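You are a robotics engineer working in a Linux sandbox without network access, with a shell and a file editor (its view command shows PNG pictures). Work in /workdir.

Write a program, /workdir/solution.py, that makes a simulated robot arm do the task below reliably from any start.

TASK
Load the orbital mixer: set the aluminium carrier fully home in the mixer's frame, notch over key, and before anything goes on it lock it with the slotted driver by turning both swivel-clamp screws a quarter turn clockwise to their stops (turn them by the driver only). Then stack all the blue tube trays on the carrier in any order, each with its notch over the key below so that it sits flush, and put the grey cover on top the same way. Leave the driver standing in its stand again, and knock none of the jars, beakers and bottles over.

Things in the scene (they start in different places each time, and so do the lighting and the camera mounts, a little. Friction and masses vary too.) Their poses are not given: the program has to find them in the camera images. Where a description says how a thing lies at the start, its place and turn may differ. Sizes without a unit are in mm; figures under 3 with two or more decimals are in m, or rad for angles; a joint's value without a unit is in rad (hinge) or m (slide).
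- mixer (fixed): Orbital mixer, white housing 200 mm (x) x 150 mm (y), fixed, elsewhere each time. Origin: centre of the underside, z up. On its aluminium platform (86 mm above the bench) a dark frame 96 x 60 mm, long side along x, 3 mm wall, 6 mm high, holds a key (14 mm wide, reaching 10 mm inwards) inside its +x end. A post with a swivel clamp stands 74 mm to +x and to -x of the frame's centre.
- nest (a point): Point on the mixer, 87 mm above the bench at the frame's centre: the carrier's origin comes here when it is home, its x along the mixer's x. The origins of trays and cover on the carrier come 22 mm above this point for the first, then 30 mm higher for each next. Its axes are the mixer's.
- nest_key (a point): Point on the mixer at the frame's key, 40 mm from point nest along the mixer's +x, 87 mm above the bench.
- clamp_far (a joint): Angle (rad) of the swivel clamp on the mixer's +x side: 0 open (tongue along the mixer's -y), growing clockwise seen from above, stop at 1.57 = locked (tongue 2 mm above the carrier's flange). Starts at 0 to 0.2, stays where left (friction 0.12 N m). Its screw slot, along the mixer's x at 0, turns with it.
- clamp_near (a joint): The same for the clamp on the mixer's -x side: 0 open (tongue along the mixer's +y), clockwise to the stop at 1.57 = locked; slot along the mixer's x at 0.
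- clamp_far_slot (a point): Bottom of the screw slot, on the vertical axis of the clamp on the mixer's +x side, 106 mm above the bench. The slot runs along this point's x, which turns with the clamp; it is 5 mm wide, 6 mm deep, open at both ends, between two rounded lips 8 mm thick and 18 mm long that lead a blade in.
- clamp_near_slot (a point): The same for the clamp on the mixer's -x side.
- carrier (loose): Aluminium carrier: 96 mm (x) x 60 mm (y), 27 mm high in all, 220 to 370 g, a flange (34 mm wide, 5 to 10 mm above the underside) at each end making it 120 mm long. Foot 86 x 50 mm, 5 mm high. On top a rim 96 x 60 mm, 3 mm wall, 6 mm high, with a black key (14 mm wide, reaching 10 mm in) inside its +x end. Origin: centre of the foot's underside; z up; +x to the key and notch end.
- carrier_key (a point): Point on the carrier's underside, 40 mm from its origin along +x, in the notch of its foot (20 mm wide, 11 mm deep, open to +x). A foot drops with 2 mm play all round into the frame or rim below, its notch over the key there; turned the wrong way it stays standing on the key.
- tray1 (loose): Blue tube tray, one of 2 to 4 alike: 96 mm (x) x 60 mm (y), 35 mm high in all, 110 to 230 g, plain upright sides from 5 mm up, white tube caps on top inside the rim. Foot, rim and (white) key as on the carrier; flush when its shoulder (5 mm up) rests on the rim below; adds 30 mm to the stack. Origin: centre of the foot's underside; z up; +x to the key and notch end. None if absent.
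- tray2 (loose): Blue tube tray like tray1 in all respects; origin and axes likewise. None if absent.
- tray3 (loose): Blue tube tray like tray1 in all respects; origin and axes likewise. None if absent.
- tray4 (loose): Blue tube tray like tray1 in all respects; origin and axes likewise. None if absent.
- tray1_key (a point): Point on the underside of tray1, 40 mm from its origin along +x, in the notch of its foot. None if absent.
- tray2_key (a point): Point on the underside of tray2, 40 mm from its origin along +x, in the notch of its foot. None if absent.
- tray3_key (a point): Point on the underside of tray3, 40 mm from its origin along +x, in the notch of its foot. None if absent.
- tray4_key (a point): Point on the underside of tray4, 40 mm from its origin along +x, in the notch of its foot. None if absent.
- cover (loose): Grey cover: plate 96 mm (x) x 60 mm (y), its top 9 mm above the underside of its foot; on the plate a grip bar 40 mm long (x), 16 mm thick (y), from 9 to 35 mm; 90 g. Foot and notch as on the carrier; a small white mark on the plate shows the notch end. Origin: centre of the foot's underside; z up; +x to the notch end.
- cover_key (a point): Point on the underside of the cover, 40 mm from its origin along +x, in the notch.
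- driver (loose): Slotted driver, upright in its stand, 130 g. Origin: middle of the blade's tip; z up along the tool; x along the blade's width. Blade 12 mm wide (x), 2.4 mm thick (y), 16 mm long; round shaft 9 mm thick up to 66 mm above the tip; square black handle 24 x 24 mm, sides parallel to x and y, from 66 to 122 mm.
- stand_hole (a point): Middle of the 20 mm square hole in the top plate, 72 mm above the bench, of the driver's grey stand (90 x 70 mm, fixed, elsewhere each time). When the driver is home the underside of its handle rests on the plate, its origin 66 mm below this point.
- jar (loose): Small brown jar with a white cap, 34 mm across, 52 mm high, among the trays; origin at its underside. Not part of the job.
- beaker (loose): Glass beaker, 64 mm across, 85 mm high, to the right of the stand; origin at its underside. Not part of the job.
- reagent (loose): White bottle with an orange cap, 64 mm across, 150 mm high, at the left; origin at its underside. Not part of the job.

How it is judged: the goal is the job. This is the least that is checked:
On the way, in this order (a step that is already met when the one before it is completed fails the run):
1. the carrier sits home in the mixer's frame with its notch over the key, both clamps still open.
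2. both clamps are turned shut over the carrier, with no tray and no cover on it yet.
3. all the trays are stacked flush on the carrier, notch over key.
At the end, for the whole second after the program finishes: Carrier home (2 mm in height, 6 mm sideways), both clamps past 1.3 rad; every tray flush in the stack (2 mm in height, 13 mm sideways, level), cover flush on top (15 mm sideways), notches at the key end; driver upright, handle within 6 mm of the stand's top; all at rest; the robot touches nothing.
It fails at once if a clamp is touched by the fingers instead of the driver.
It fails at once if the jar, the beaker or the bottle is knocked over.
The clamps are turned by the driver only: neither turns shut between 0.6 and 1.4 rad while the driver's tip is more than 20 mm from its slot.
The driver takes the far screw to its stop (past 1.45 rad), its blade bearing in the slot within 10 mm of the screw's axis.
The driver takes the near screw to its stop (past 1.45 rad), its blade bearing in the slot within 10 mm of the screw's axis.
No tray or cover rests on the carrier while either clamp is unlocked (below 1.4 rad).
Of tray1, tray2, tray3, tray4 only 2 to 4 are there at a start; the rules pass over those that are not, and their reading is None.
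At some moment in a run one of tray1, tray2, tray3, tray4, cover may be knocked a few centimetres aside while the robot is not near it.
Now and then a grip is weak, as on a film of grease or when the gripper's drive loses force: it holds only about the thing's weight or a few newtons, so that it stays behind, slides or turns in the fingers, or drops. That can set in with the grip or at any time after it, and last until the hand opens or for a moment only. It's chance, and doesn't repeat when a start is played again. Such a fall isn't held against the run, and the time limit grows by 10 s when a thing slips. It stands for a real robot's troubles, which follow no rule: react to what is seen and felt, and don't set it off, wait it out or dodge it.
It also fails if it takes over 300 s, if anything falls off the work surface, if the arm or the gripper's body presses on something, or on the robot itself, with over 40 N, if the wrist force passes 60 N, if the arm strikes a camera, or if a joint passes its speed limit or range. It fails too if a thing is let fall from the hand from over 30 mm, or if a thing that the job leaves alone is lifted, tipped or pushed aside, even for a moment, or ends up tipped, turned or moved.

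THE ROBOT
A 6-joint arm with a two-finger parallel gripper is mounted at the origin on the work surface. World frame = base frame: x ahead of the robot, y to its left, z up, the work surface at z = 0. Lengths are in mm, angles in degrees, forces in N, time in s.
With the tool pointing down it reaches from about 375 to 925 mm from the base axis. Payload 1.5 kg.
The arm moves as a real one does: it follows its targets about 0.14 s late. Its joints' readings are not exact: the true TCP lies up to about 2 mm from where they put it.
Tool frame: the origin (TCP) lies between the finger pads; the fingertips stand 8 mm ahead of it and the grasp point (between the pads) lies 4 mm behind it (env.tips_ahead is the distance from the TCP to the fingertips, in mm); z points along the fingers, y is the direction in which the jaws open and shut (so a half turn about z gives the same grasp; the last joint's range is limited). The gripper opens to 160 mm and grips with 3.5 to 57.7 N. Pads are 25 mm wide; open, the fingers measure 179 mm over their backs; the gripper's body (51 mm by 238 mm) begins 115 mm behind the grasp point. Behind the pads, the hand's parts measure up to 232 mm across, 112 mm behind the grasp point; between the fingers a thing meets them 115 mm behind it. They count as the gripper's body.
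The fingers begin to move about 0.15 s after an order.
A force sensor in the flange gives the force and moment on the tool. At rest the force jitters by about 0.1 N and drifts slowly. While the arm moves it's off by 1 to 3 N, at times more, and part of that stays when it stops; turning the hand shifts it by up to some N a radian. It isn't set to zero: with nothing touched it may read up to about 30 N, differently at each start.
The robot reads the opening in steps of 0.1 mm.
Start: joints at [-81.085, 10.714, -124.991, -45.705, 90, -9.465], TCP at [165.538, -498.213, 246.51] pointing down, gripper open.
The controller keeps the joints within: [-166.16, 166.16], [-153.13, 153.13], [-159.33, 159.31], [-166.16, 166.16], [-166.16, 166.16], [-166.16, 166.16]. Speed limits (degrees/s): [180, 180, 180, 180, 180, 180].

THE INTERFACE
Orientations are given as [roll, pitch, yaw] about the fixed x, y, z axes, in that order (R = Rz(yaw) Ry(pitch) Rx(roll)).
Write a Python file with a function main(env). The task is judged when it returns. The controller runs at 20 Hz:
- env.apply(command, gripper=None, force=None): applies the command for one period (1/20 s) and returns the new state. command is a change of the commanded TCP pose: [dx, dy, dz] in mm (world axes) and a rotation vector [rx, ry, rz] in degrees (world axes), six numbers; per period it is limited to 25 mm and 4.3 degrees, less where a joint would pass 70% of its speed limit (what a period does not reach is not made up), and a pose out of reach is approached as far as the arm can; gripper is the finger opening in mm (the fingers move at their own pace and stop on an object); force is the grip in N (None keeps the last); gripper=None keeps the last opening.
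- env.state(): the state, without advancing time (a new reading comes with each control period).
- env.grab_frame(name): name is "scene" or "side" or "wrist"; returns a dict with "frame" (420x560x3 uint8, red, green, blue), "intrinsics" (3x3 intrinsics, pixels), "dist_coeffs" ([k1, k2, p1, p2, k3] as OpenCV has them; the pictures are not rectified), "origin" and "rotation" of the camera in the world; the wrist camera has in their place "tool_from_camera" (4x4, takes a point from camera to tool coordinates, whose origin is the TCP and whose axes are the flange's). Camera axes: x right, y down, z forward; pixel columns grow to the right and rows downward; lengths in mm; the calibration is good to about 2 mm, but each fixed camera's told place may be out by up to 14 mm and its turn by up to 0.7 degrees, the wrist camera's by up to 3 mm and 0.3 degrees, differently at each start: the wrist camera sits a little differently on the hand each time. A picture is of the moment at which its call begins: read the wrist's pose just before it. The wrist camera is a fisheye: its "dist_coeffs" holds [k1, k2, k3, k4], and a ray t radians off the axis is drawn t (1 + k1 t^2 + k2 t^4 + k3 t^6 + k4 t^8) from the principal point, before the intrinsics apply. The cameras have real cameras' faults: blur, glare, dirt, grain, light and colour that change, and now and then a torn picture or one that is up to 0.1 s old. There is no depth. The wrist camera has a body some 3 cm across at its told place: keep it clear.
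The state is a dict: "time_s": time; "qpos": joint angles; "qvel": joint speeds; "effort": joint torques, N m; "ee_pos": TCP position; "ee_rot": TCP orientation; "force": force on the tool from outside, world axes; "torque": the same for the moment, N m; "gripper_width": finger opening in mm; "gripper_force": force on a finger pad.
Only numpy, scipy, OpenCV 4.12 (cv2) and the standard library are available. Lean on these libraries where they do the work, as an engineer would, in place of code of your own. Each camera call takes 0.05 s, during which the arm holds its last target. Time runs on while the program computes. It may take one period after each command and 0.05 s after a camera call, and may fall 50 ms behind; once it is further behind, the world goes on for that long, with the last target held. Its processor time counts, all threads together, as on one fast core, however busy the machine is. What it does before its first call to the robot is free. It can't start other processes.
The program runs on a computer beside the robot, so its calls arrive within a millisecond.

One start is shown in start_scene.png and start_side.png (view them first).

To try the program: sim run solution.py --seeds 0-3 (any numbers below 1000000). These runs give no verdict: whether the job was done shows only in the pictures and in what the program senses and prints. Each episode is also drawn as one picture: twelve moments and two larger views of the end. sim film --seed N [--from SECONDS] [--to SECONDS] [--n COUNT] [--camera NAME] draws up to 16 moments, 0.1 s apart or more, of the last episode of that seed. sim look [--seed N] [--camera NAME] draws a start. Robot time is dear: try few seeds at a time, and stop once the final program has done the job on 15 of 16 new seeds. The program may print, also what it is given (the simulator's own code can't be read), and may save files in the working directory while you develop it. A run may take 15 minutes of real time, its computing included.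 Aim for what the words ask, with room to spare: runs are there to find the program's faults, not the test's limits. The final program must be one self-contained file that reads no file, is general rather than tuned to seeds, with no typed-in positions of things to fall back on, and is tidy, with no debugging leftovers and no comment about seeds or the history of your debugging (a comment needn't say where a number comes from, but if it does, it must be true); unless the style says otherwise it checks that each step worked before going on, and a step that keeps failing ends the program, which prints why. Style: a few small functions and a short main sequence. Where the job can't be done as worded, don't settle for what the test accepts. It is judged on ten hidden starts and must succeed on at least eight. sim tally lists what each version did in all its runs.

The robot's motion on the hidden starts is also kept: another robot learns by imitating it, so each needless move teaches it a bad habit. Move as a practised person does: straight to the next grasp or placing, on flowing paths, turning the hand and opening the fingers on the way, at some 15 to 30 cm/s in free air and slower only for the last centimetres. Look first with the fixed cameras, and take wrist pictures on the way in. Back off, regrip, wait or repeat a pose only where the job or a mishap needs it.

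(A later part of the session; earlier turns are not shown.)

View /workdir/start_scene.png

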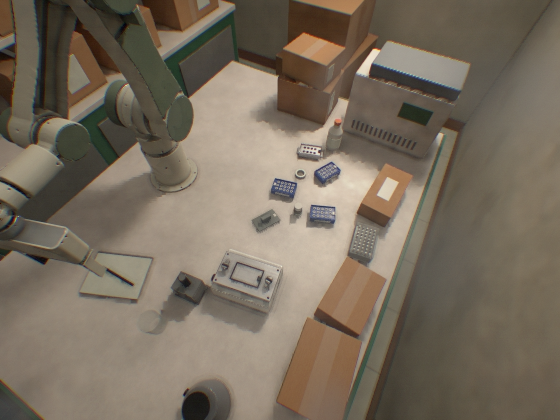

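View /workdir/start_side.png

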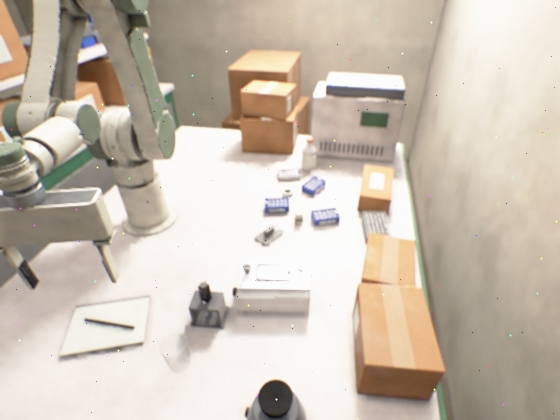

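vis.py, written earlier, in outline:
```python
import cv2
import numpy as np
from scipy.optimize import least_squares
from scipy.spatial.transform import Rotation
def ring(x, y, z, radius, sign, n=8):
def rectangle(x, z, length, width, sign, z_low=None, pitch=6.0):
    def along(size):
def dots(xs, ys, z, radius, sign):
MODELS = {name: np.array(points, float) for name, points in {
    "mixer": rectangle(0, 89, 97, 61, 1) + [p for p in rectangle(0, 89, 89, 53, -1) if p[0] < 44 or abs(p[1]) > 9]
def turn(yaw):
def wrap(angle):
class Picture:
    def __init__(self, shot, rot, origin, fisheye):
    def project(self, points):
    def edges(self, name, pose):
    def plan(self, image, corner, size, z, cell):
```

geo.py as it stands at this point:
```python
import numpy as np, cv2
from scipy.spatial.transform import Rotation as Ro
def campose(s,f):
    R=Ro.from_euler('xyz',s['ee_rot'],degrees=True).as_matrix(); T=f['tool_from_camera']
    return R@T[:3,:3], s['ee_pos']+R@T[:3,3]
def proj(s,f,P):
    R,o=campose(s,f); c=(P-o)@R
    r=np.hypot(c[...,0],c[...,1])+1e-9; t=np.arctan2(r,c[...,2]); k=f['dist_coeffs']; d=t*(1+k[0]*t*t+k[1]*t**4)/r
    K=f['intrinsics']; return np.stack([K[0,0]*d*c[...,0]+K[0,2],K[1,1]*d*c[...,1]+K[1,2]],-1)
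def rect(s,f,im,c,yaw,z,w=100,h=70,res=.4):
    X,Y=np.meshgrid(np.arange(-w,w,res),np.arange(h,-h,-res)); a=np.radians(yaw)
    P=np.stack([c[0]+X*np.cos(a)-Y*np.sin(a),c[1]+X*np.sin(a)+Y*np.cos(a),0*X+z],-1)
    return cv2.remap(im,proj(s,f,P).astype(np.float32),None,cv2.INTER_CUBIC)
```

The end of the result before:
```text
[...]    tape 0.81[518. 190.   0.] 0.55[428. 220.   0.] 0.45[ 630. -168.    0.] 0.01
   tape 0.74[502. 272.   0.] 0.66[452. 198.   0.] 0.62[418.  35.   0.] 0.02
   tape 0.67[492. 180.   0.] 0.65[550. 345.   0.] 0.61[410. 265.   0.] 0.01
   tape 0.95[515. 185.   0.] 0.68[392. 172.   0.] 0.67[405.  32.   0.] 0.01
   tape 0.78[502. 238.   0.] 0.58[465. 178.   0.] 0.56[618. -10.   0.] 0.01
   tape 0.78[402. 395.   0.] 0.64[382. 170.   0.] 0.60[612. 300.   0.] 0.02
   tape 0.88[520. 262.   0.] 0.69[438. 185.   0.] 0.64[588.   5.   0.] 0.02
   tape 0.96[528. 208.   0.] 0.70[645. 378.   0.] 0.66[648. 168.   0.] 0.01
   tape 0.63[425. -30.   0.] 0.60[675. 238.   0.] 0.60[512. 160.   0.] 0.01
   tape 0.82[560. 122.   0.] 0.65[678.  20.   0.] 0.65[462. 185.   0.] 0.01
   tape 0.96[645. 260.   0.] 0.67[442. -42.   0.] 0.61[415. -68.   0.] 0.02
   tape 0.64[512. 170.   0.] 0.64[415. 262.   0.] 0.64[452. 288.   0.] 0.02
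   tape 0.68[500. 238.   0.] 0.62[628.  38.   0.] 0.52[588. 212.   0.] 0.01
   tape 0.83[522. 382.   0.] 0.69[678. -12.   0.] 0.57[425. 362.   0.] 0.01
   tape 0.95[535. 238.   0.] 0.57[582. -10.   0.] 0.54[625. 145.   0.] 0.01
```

```bash
cd /workdir; cat > t2.py <<'E'
from vis import *
import pickle,time
J=[(510,88),(585,80),(478,55),(582,70),(535,12),(565,42),(545,115),(512,135),(595,82),(550,100),(540,55),(548,-5),(560,2),(535,50),(560,105),(552,102),(568,15),(540,25),(565,0),(508,28),(588,-5),(540,120),(562,15),(552,108)]
ims=[]
for k in range(24):
    d=pickle.load(open('d/s%d.pkl'%k,'rb'))
    row=[]
    for cam in('scene','side'):
        fs=d[cam]; f=dict(fs[0],frame=np.median([g['frame'] for g in fs],0))
        pic=Picture(f,Rotation.from_euler('xyz',f['rotation'],degrees=True).as_matrix(),f['origin'],False)
        o=pic.plan(pic.rgb.astype(np.float32),np.array(J[k])-[60,100],(160,240),52,.75)[::-1,:,::-1]
        o=o/np.median(o,(0,1))*190; row.append(np.clip(o,0,255).astype(np.uint8))
    ims.append(np.hstack(row))
cv2.imwrite('v.png',np.vstack([np.hstack(ims[i:i+6]) for i in range(0,24,6)]))
E
python3 t2.py
```

View /workdir/v.png

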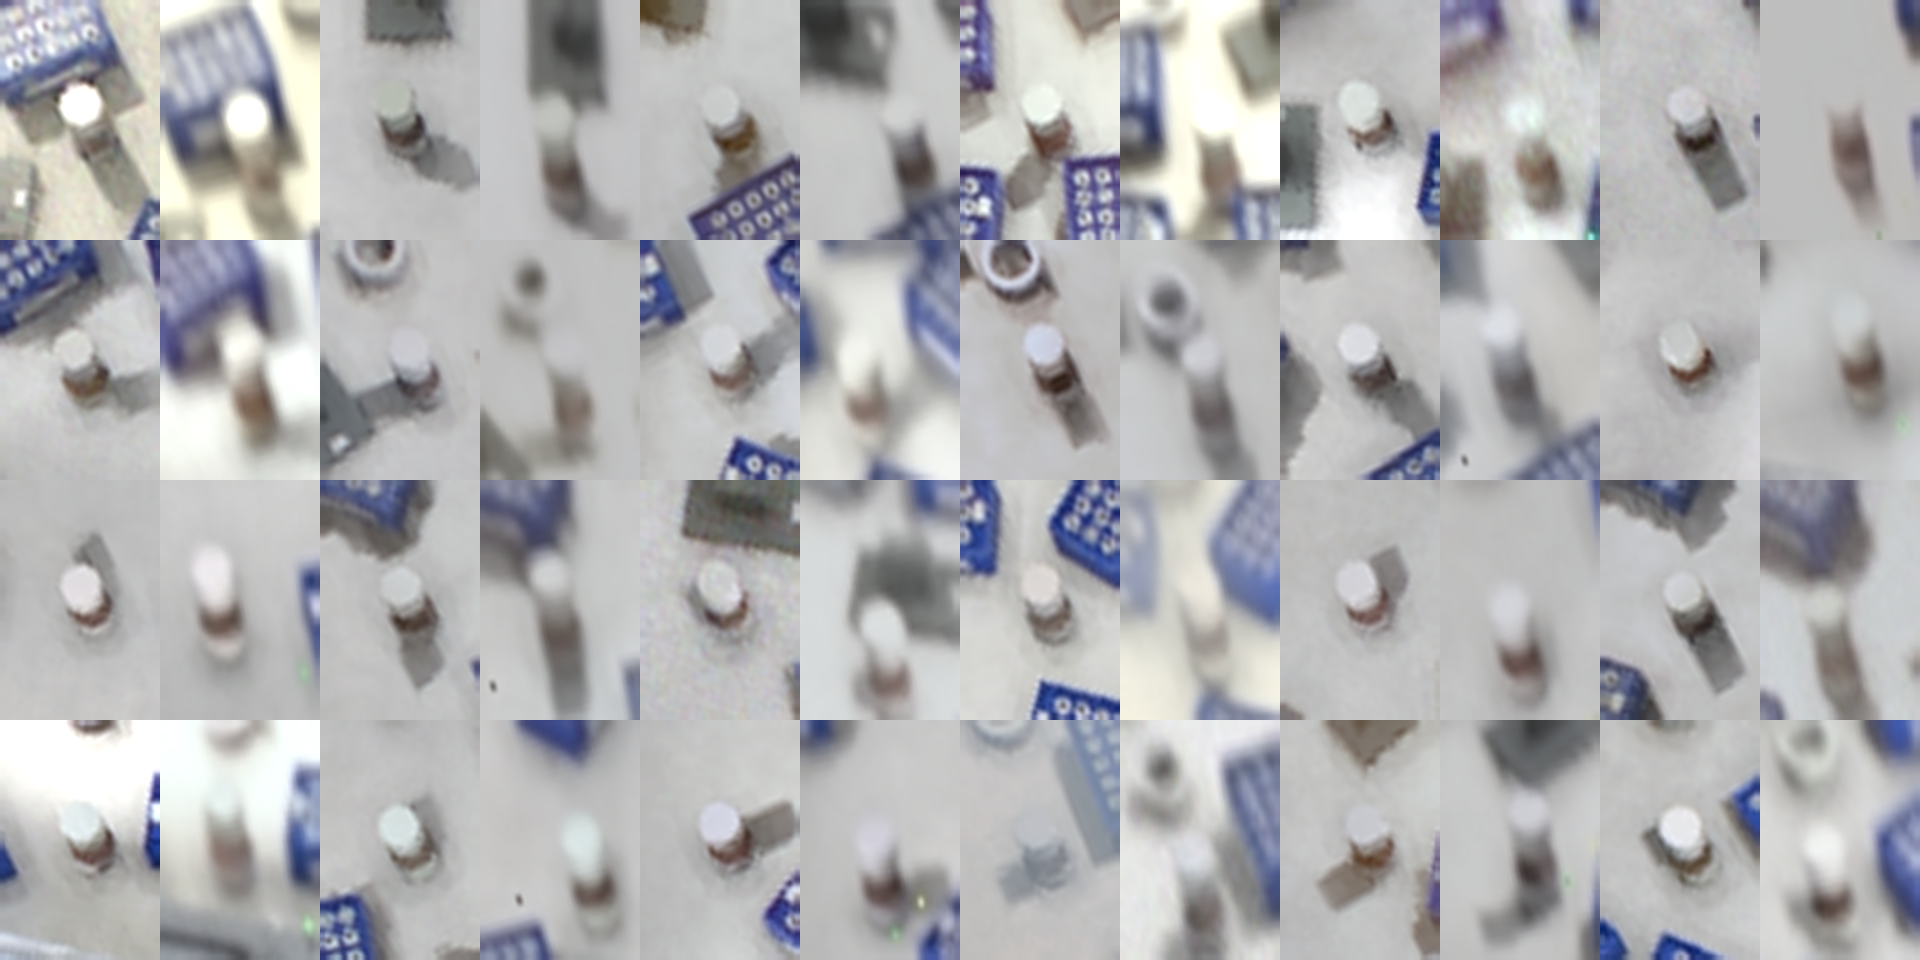

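```bash
cd /workdir; cat > p2.py <<'E'
import numpy as np, pickle
def main(env):
    cmd=np.array([165.538,-498.213,246.51,-71.62]); log=[]; shots=[]
    def go(t,g=None,v=180,every=0,settle=0,guard=None):
        t=np.array(t,float); a=cmd.copy(); t0=env.state()['time_s']; f0=env.state()['force'][2]
        T=max(np.linalg.norm(t[:3]-a[:3])/v,abs(t[3]-a[3])/45,0.4); i=0
        while True:
            s=env.state(); u=min(1,(s['time_s']+.05-t0)/T); p=a+(t-a)*((3*u*u-2*u**3) if not guard else u); d=p-cmd
            d/=max(1,np.linalg.norm(d[:3])/24.9,abs(d[3])/4.25)
            s=env.apply([*d[:3],0,0,d[3]],gripper=g,force=40); cmd[:]+=d; log.append((cmd.copy(),s)); i+=1
            if every and i%every==0: shots.append(('m',s,[env.grab_frame('wrist')]))
            if guard and s['force'][2]-f0>guard: break
            if u>=1 and abs(cmd-t).max()<1e-6: break
        for i in range(settle): log.append((cmd.copy(),env.apply([0]*6)))
    go([520,-230,170,-10],80,every=1); go([500,-20,120,0],every=1);go([520,-230,150,60],every=1,settle=4); go([540,-240,130,-10],every=1,v=40,settle=5)
    shots.append(('s',env.state(),[env.grab_frame('wrist')]))
    go([562,-243,112,-12],0,settle=12)
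    go([562,-243,85,-12],v=10,guard=5,settle=10)
    for c,s in log[-22:]: print(round(s['time_s'],2),c.round(1),s['ee_pos'].round(2),s['force'].round(1),s['gripper_width'],s['gripper_force'])
    go([562,-243,130,-12])
    pickle.dump((log,shots),open('d/tour2.pkl','wb'))
E
sim run p2.py --seeds 23
python3 - <<'E'
import re
s=open('vis.py').read()
s+='''

def fit(pic, name, pose, reach=4.0):
    pose = np.array(pose, float)
    for span in (reach, 2.5, 2.0, 2.0):
        points, normals = pic.edges(name, pose)
        steps = np.linspace(-span - 0.5, span + 0.5, int(4 * span) + 3)
        at, ahead = pic.project(np.stack([points, points + normals]))
        pixels = at[:, None] + (ahead - at)[:, None] * steps[:, None]
        profile = cv2.remap(pic.grey, pixels.astype(np.float32), None, cv2.INTER_CUBIC)
        slope = np.maximum(profile[:, 2:] - profile[:, :-2], 1e-4).astype(float)
        offset = slope ** 4 @ steps[1:-1] / np.sum(slope ** 4, 1)
        strength = slope.max(1)
        weight = strength ** 2 / (strength ** 2 + (0.3 * np.percentile(strength, 75)) ** 2)
        arm, ray = points - pose[:3], points - pic.origin
        rows = np.c_[normals[:, :2], -np.sum(normals * ray, 1) / ray[:, 2],
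                     np.radians(np.cross(arm, normals)[:, 2]), np.ones(len(points))]
        change = np.zeros(5)
        for scale in (span, span / 2, span / 3):
            w = weight / (1 + ((offset - rows @ change) / scale) ** 2)
            change = np.linalg.solve(rows.T * w @ rows + np.diag([.01, .01, .02, .01, .1]), rows.T * w @ offset)
        pose += change[:4]
    return pose, np.mean(weight * (np.abs(offset - rows @ change) < 0.8))
'''
open('vis.py','w').write(s)
E
cat > t3.py <<'E'
from vis import *
import pickle,time
from geo import campose
np.set_printoptions(precision=2,suppress=True,linewidth=200)
log,shots=pickle.load(open('d/tour2.pkl','rb'))
ts=np.array([s['time_s'] for c,s in log]); P=np.array([np.r_[s['ee_pos'],s['ee_rot'][2]] for c,s in log]); V=np.gradient(P,ts,axis=0)
for n,s,f in shots:
    pic=Picture(f[0],*campose(s,f[0]),True); v=V[np.argmin(abs(ts-s['time_s']))]
    t=time.process_time()
    sc,p=search(pic,'mixer',np.array([555,-242,0.]),(30,30),np.arange(-20,0,4))[0]; t1=time.process_time()
    p,q=fit(pic,'mixer',p)
    print('%.2f'%s['time_s'],s['ee_pos'].round(),v.round(),'%.2f %.2f'%(sc,q),p,'%.3f %.3f'%(t1-t,time.process_time()-t1))
E
python3 t3.py
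```

```text
seed 23: ran (13.1 s)
  peaks (forces smoothed over 0.04 s; joint_speed as a share of its limit): {'wrist_N': 23.21, 'joint_speed': 0.37}
  printed:
    10.35 [ 562.  -243.    97.5  -12. ] [ 562.05 -242.95   98.81] [-10.6   7.6  -0.8] 0.488 0.0
    10.4 [ 562. -243.   97.  -12.] [ 562.05 -242.95   98.31] [-10.4   8.2  -0.5] 0.488 0.0
    10.45 [ 562.  -243.    96.5  -12. ] [ 562.05 -242.97   97.81] [-10.7   8.5  -0.5] 0.488 0.0
    10.5 [ 562. -243.   96.  -12.] [ 562.04 -242.97   97.31] [-10.5   8.4  -0.5] 0.488 0.0
    10.55 [ 562.  -243.    95.5  -12. ] [ 562.04 -242.97   96.81] [-10.2   8.1  -0.5] 0.488 0.0
    10.6 [ 562. -243.   95.  -12.] [ 562.04 -242.97   96.31] [-10.4   8.1  -0.6] 0.488 0.0
    10.65 [ 562.  -243.    94.5  -12. ] [ 562.04 -242.97   95.81] [-10.9   8.1  -0.4] 0.488 0.0
    10.7 [ 562. -243.   94.  -12.] [ 562.04 -242.97   95.31] [-10.8   8.2  -0.2] 0.488 0.0
    10.75 [ 562.  -243.    93.5  -12. ] [ 562.04 -242.97   94.81] [-11.    8.2  -0.4] 0.488 0.0
    10.8 [ 562. -243.   93.  -12.] [ 562.04 -242.97   94.31] [-10.8   8.2  -0.8] 0.488 0.0
    10.85 [ 562.  -243.    92.5  -12. ] [ 562.04 -242.97   93.81] [-10.8   8.   -0.7] 0.488 0.0
    10.9 [ 562. -243.   92.  -12.] [ 562.06 -242.98   93.51] [-15.2  10.7   7.9] 0.488 4.234353509527864
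    10.95 [ 562. -243.   92.  -12.] [ 562.12 -243.01   93.5 ] [-16.8  11.3   9.3] 0.488 4.8072679435426835
    11.0 [ 562. -243.   92.  -12.] [ 562.12 -243.01   93.48] [-18.1  12.1  11.2] 0.488 5.4314454189443495
    11.05 [ 562. -243.   92.  -12.] [ 562.14 -243.02   93.45] [-24.2  16.   22.2] 0.488 11.620700173819642
    11.1 [ 562. -243.   92.  -12.] [ 562.12 -243.02   93.46] [-22.   14.4  18.1] 0.488 9.395765966082905
    11.15 [ 562. -243.   92.  -12.] [ 562.13 -243.01   93.46] [-21.   14.   16.2] 0.488 8.27198954223718
    11.2 [ 562. -243.   92.  -12.] [ 562.13 -243.02   93.45] [-22.8  14.8  19.3] 0.488 10.03455637460764
    11.25 [ 562. -243.   92.  -12.] [ 562.13 -243.02   93.46] [-21.9  14.5  18.1] 0.488 9.235903522217086
    11.3 [ 562. -243.   92.  -12.] [ 562.13 -243.02   93.46] [-21.5  14.4  17.6] 0.488 8.99460557897271
    11.35 [ 562. -243.   92.  -12.] [ 562.13 -243.02   93.46] [-22.3  14.6  18.5] 0.488 9.525262286738325
    11.4 [ 562. -243.   92.  -12.] [ 562.13 -243.02   93.46] [-21.9  14.5  17.9] 0.488 9.240751698472423
seed 23 drawn, picture: /workdir/pics/film_28_23.png
1 run
0.05 [ 165. -496.  242.] [-0.  0.  0.  0.] 0.36 0.51 [ 561.17 -239.08   -3.72  -10.56] 0.014 0.003
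0.15 [ 165. -496.  242.] [9. 0. 6. 2.] 0.36 0.49 [ 561.01 -239.19   -3.65  -10.49] 0.012 0.002
0.25 [ 167. -496.  244.] [34. 14.  8.  6.] 0.33 0.49 [ 558.06 -241.5    -1.17   -8.61] 0.012 0.002
0.35 [ 172. -493.  244.] [63. 44. -4. 11.] 0.34 0.55 [ 556.97 -242.59    0.19  -11.65] 0.012 0.002
0.45 [ 180. -487.  243.] [ 90.  68. -15.  15.] 0.33 0.48 [ 555.93 -243.51    1.02   -9.62] 0.011 0.002
0.55 [ 190. -480.  241.] [115.  84. -21.  20.] 0.36 0.58 [ 558.06 -241.71   -1.6   -11.18] 0.011 0.002
0.65 [ 203. -470.  239.] [136. 101. -27.  23.] 0.38 0.59 [ 557.65 -242.51   -0.74   -9.39] 0.011 0.002
0.75 [ 217. -460.  236.] [154. 116. -32.  27.] 0.40 0.56 [ 558.52 -241.98   -1.92  -11.24] 0.011 0.003
0.85 [ 233. -447.  232.] [170. 126. -32.  29.] 0.39 0.64 [ 556.79 -243.14   -0.08  -10.87] 0.012 0.002
0.95 [ 251. -434.  229.] [184. 137. -35.  32.] 0.45 0.61 [ 556.41 -244.15    0.33  -11.1 ] 0.011 0.002
1.05 [ 270. -420.  225.] [192. 146. -41.  33.] 0.49 0.59 [ 556.7  -244.55    0.39  -11.03] 0.010 0.002
1.15 [ 290. -405.  221.] [195. 148. -42.  34.] 0.52 0.63 [ 556.91 -244.59    0.27  -10.6 ] 0.010 0.002
1.25 [ 309. -390.  217.] [196. 148. -42.  34.] 0.56 0.64 [ 556.88 -244.64    0.15  -10.55] 0.011 0.002
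1.35 [ 329. -376.  213.] [195. 149. -43.  34.] 0.58 0.66 [ 556.86 -245.15    0.53  -10.48] 0.011 0.002
1.45 [ 348. -361.  208.] [192. 153. -47.  34.] 0.57 0.64 [ 556.93 -245.64    0.88  -10.54] 0.011 0.002
1.55 [ 367. -345.  203.] [193. 152. -46.  34.] 0.62 0.69 [ 557.21 -245.61    0.05  -10.54] 0.011 0.002
1.65 [ 387. -330.  199.] [196. 147. -42.  34.] 0.67 0.65 [ 557.19 -246.07    0.87  -10.34] 0.010 0.002
1.75 [ 406. -315.  195.] [195. 148. -43.  34.] 0.68 0.64 [ 557.06 -246.42    1.23  -10.26] 0.011 0.002
1.85 [ 426. -301.  191.] [195. 148. -43.  34.] 0.68 0.65 [ 557.44 -246.73    0.88  -10.38] 0.010 0.002
1.95 [ 445. -286.  186.] [195. 148. -43.  34.] 0.66 0.63 [ 557.41 -247.03    0.49  -10.29] 0.012 0.002
2.05 [ 465. -271.  182.] [179. 138. -41.  31.] 0.66 0.66 [ 557.98 -247.49    0.79  -10.36] 0.011 0.002
2.15 [ 481. -258.  178.] [147. 114. -34.  26.] 0.64 0.63 [ 557.68 -247.76    0.7   -10.47] 0.011 0.002
2.25 [ 494. -248.  175.] [118.  87. -24.  20.] 0.72 0.65 [ 557.71 -248.01    1.04  -10.42] 0.011 0.002
2.35 [ 505. -241.  173.] [ 92.  63. -17.  16.] 0.70 0.65 [ 557.76 -248.24    0.42  -10.64] 0.011 0.002
2.45 [ 513. -236.  172.] [ 63.  45. -13.  11.] 0.74 0.71 [ 558.09 -248.57    0.49  -10.56] 0.012 0.002
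2.55 [ 517. -232.  171.] [33. 25. -8.  6.] 0.73 0.65 [ 557.95 -248.69   -0.1   -10.25] 0.011 0.002
2.65 [ 519. -231.  170.] [11. 10. -3.  2.] 0.72 0.69 [ 558.41 -248.86    0.2   -10.44] 0.011 0.002
2.75 [ 520. -230.  170.] [ 4. 22. -3.  2.] 0.72 0.64 [ 558.35 -248.79    0.76  -10.24] 0.010 0.002
2.85 [ 520. -226.  169.] [ -5.  75. -19.   4.] 0.70 0.62 [ 558.35 -248.79    0.27  -10.24] 0.010 0.002
2.95 [ 519. -215.  166.] [-16. 144. -38.   7.] 0.70 0.61 [ 557.71 -248.64   -0.91  -10.71] 0.011 0.002
3.05 [ 517. -198.  162.] [-17. 194. -45.   9.] 0.68 0.68 [ 558.32 -248.66   -0.    -10.66] 0.010 0.002
3.15 [ 515. -176.  157.] [-18. 225. -48.  11.] 0.69 0.69 [ 558.48 -248.81    0.18  -10.1 ] 0.011 0.002
3.25 [ 513. -153.  152.] [-20. 238. -52.  12.] 0.72 0.67 [ 559.04 -248.82    0.72  -10.3 ] 0.010 0.002
3.35 [ 511. -128.  147.] [-22. 241. -56.  12.] 0.70 0.69 [ 558.94 -248.86    0.96  -10.05] 0.010 0.002
3.45 [ 509. -104.  141.] [-22. 241. -57.  12.] 0.72 0.73 [ 559.08 -249.38    0.21  -10.25] 0.010 0.002
3.55 [507. -80. 135.] [-22. 239. -56.  11.] 0.69 0.77 [ 559.73 -249.07    1.04   -9.95] 0.011 0.002
3.65 [505. -56. 130.] [-23. 215. -53.  10.] 0.39 0.34 [ 560.67 -243.8     3.66  -13.03] 0.010 0.002
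3.75 [502. -37. 125.] [-18. 155. -39.   8.] 0.61 0.70 [ 560.06 -249.13    1.41  -10.23] 0.010 0.002
3.85 [501. -25. 122.] [ -9.  81. -21.   4.] 0.62 0.71 [ 561.03 -242.41   -0.52  -10.01] 0.010 0.002
3.95 [500. -21. 121.] [-2. 23. -7.  1.] 0.62 0.71 [ 560.61 -248.62    2.13  -10.33] 0.010 0.002
4.05 [501. -21. 121.] [ -1. -15.  -1.   7.] 0.61 0.70 [ 560.71 -248.16    2.55  -10.33] 0.010 0.002
4.15 [500. -24. 121.] [ -1. -59.   2.  19.] 0.60 0.68 [ 560.49 -249.5     1.21  -10.35] 0.010 0.002
4.25 [500. -33. 121.] [   8. -110.   13.   31.] 0.59 0.70 [ 560.54 -248.69    2.05  -10.43] 0.010 0.002
4.35 [502. -46. 123.] [  15. -139.   21.   38.] 0.60 0.64 [ 560.74 -248.32    2.46  -10.6 ] 0.011 0.002
4.45 [503. -61. 125.] [  14. -148.   21.   41.] 0.65 0.63 [ 560.77 -249.53    1.31  -10.41] 0.011 0.002
4.55 [505. -76. 127.] [  14. -149.   21.   42.] 0.65 0.65 [ 560.35 -248.84    1.75  -10.52] 0.011 0.002
4.65 [506. -90. 129.] [  13. -149.   21.   42.] 0.68 0.71 [ 563.94 -252.79    3.29   -9.11] 0.011 0.002
4.75 [ 507. -105.  132.] [  14. -148.   21.   42.] 0.72 0.62 [ 560.47 -249.8     0.46  -10.53] 0.011 0.002
4.85 [ 509. -120.  134.] [  14. -148.   20.   43.] 0.65 0.57 [ 560.76 -249.95   -0.11  -10.66] 0.011 0.002
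4.95 [ 510. -135.  136.] [  14. -148.   21.   43.] 0.55 0.55 [ 560.2  -249.23    0.57  -10.64] 0.011 0.003
5.05 [ 512. -150.  138.] [  14. -149.   24.   43.] 0.59 0.54 [ 560.29 -248.45    1.72  -10.91] 0.011 0.002
5.15 [ 513. -165.  140.] [  15. -149.   24.   43.] 0.54 0.51 [ 560.46 -248.91    1.14  -10.54] 0.011 0.002
5.25 [ 515. -179.  143.] [  14. -148.   21.   43.] 0.63 0.59 [ 560.36 -248.67    1.55  -10.83] 0.011 0.002
5.35 [ 516. -194.  145.] [  13. -148.   20.   42.] 0.60 0.56 [ 560.11 -248.26    1.92  -10.86] 0.011 0.002
5.45 [ 517. -209.  147.] [  14. -142.   20.   40.] 0.60 0.59 [ 560.1  -248.5     1.11  -10.67] 0.012 0.002
5.75 [ 519. -230.  149.] [-3.  2. -4.  3.] 0.65 0.54 [ 560.12 -248.25    1.1   -10.74] 0.013 0.002
5.85 [ 519. -230.  149.] [ 5. -2.  1. -5.] 0.65 0.55 [ 560.12 -248.42    0.65  -10.75] 0.012 0.002
5.95 [ 520. -230.  150.] [  7.  -4.  -3. -16.] 0.65 0.62 [ 560.27 -248.29    1.16  -10.38] 0.011 0.002
6.05 [ 521. -230.  149.] [  6.  -4. -10. -29.] 0.67 0.62 [ 560.   -248.31    1.17  -10.56] 0.011 0.002
6.15 [ 521. -231.  148.] [  9.  -5. -13. -37.] 0.69 0.59 [ 560.11 -248.25    1.23  -10.79] 0.011 0.002
6.25 [ 522. -231.  146.] [ 11.  -7. -13. -41.] 0.68 0.64 [ 560.09 -248.45    1.29  -10.46] 0.010 0.002
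6.35 [ 523. -232.  145.] [ 12.  -7. -12. -42.] 0.69 0.65 [ 559.88 -248.61    0.86  -10.55] 0.012 0.002
6.45 [ 525. -233.  144.] [ 12.  -6. -12. -42.] 0.70 0.65 [ 559.64 -248.63    1.07  -10.57] 0.011 0.002
6.55 [ 526. -233.  143.] [ 12.  -6. -12. -42.] 0.73 0.67 [ 559.61 -248.58    1.61  -10.58] 0.011 0.002
6.65 [ 527. -234.  141.] [ 12.  -6. -12. -42.] 0.72 0.64 [ 559.79 -248.78    0.68  -10.75] 0.012 0.002
6.75 [ 528. -235.  140.] [ 12.  -6. -12. -42.] 0.71 0.64 [ 559.3  -248.99    0.35  -10.82] 0.012 0.002
6.85 [ 529. -235.  139.] [ 12.  -6. -12. -42.] 0.73 0.63 [ 559.09 -249.09    0.17  -10.5 ] 0.012 0.002
6.95 [ 531. -236.  138.] [ 12.  -6. -12. -42.] 0.83 0.67 [ 559.37 -249.79    0.52  -11.64] 0.012 0.002
7.05 [ 532. -237.  136.] [ 12.  -6. -12. -43.] 0.74 0.69 [ 559.18 -249.15    0.59  -10.73] 0.012 0.002
7.15 [ 533. -237.  135.] [ 12.  -6. -12. -43.] 0.74 0.68 [ 558.85 -249.09    0.8   -10.33] 0.011 0.002
7.25 [ 534. -238.  134.] [ 12.  -6. -12. -42.] 0.70 0.64 [ 558.86 -249.04    1.07  -10.73] 0.011 0.002
7.35 [ 536. -238.  133.] [ 12.  -6. -12. -42.] 0.70 0.64 [ 558.82 -248.94    1.92  -10.61] 0.011 0.002
7.45 [ 537. -239.  131.] [ 12.  -6. -12. -42.] 0.76 0.66 [ 558.96 -249.4     1.13  -11.15] 0.011 0.002
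7.55 [ 538. -240.  130.] [  9.  -5. -11. -34.] 0.74 0.69 [ 558.23 -249.      1.01  -10.53] 0.011 0.002
7.85 [ 539. -240.  129.] [ 3.  0.  2. -1.] 0.76 0.71 [ 558.26 -248.91    0.98  -10.47] 0.011 0.002
```

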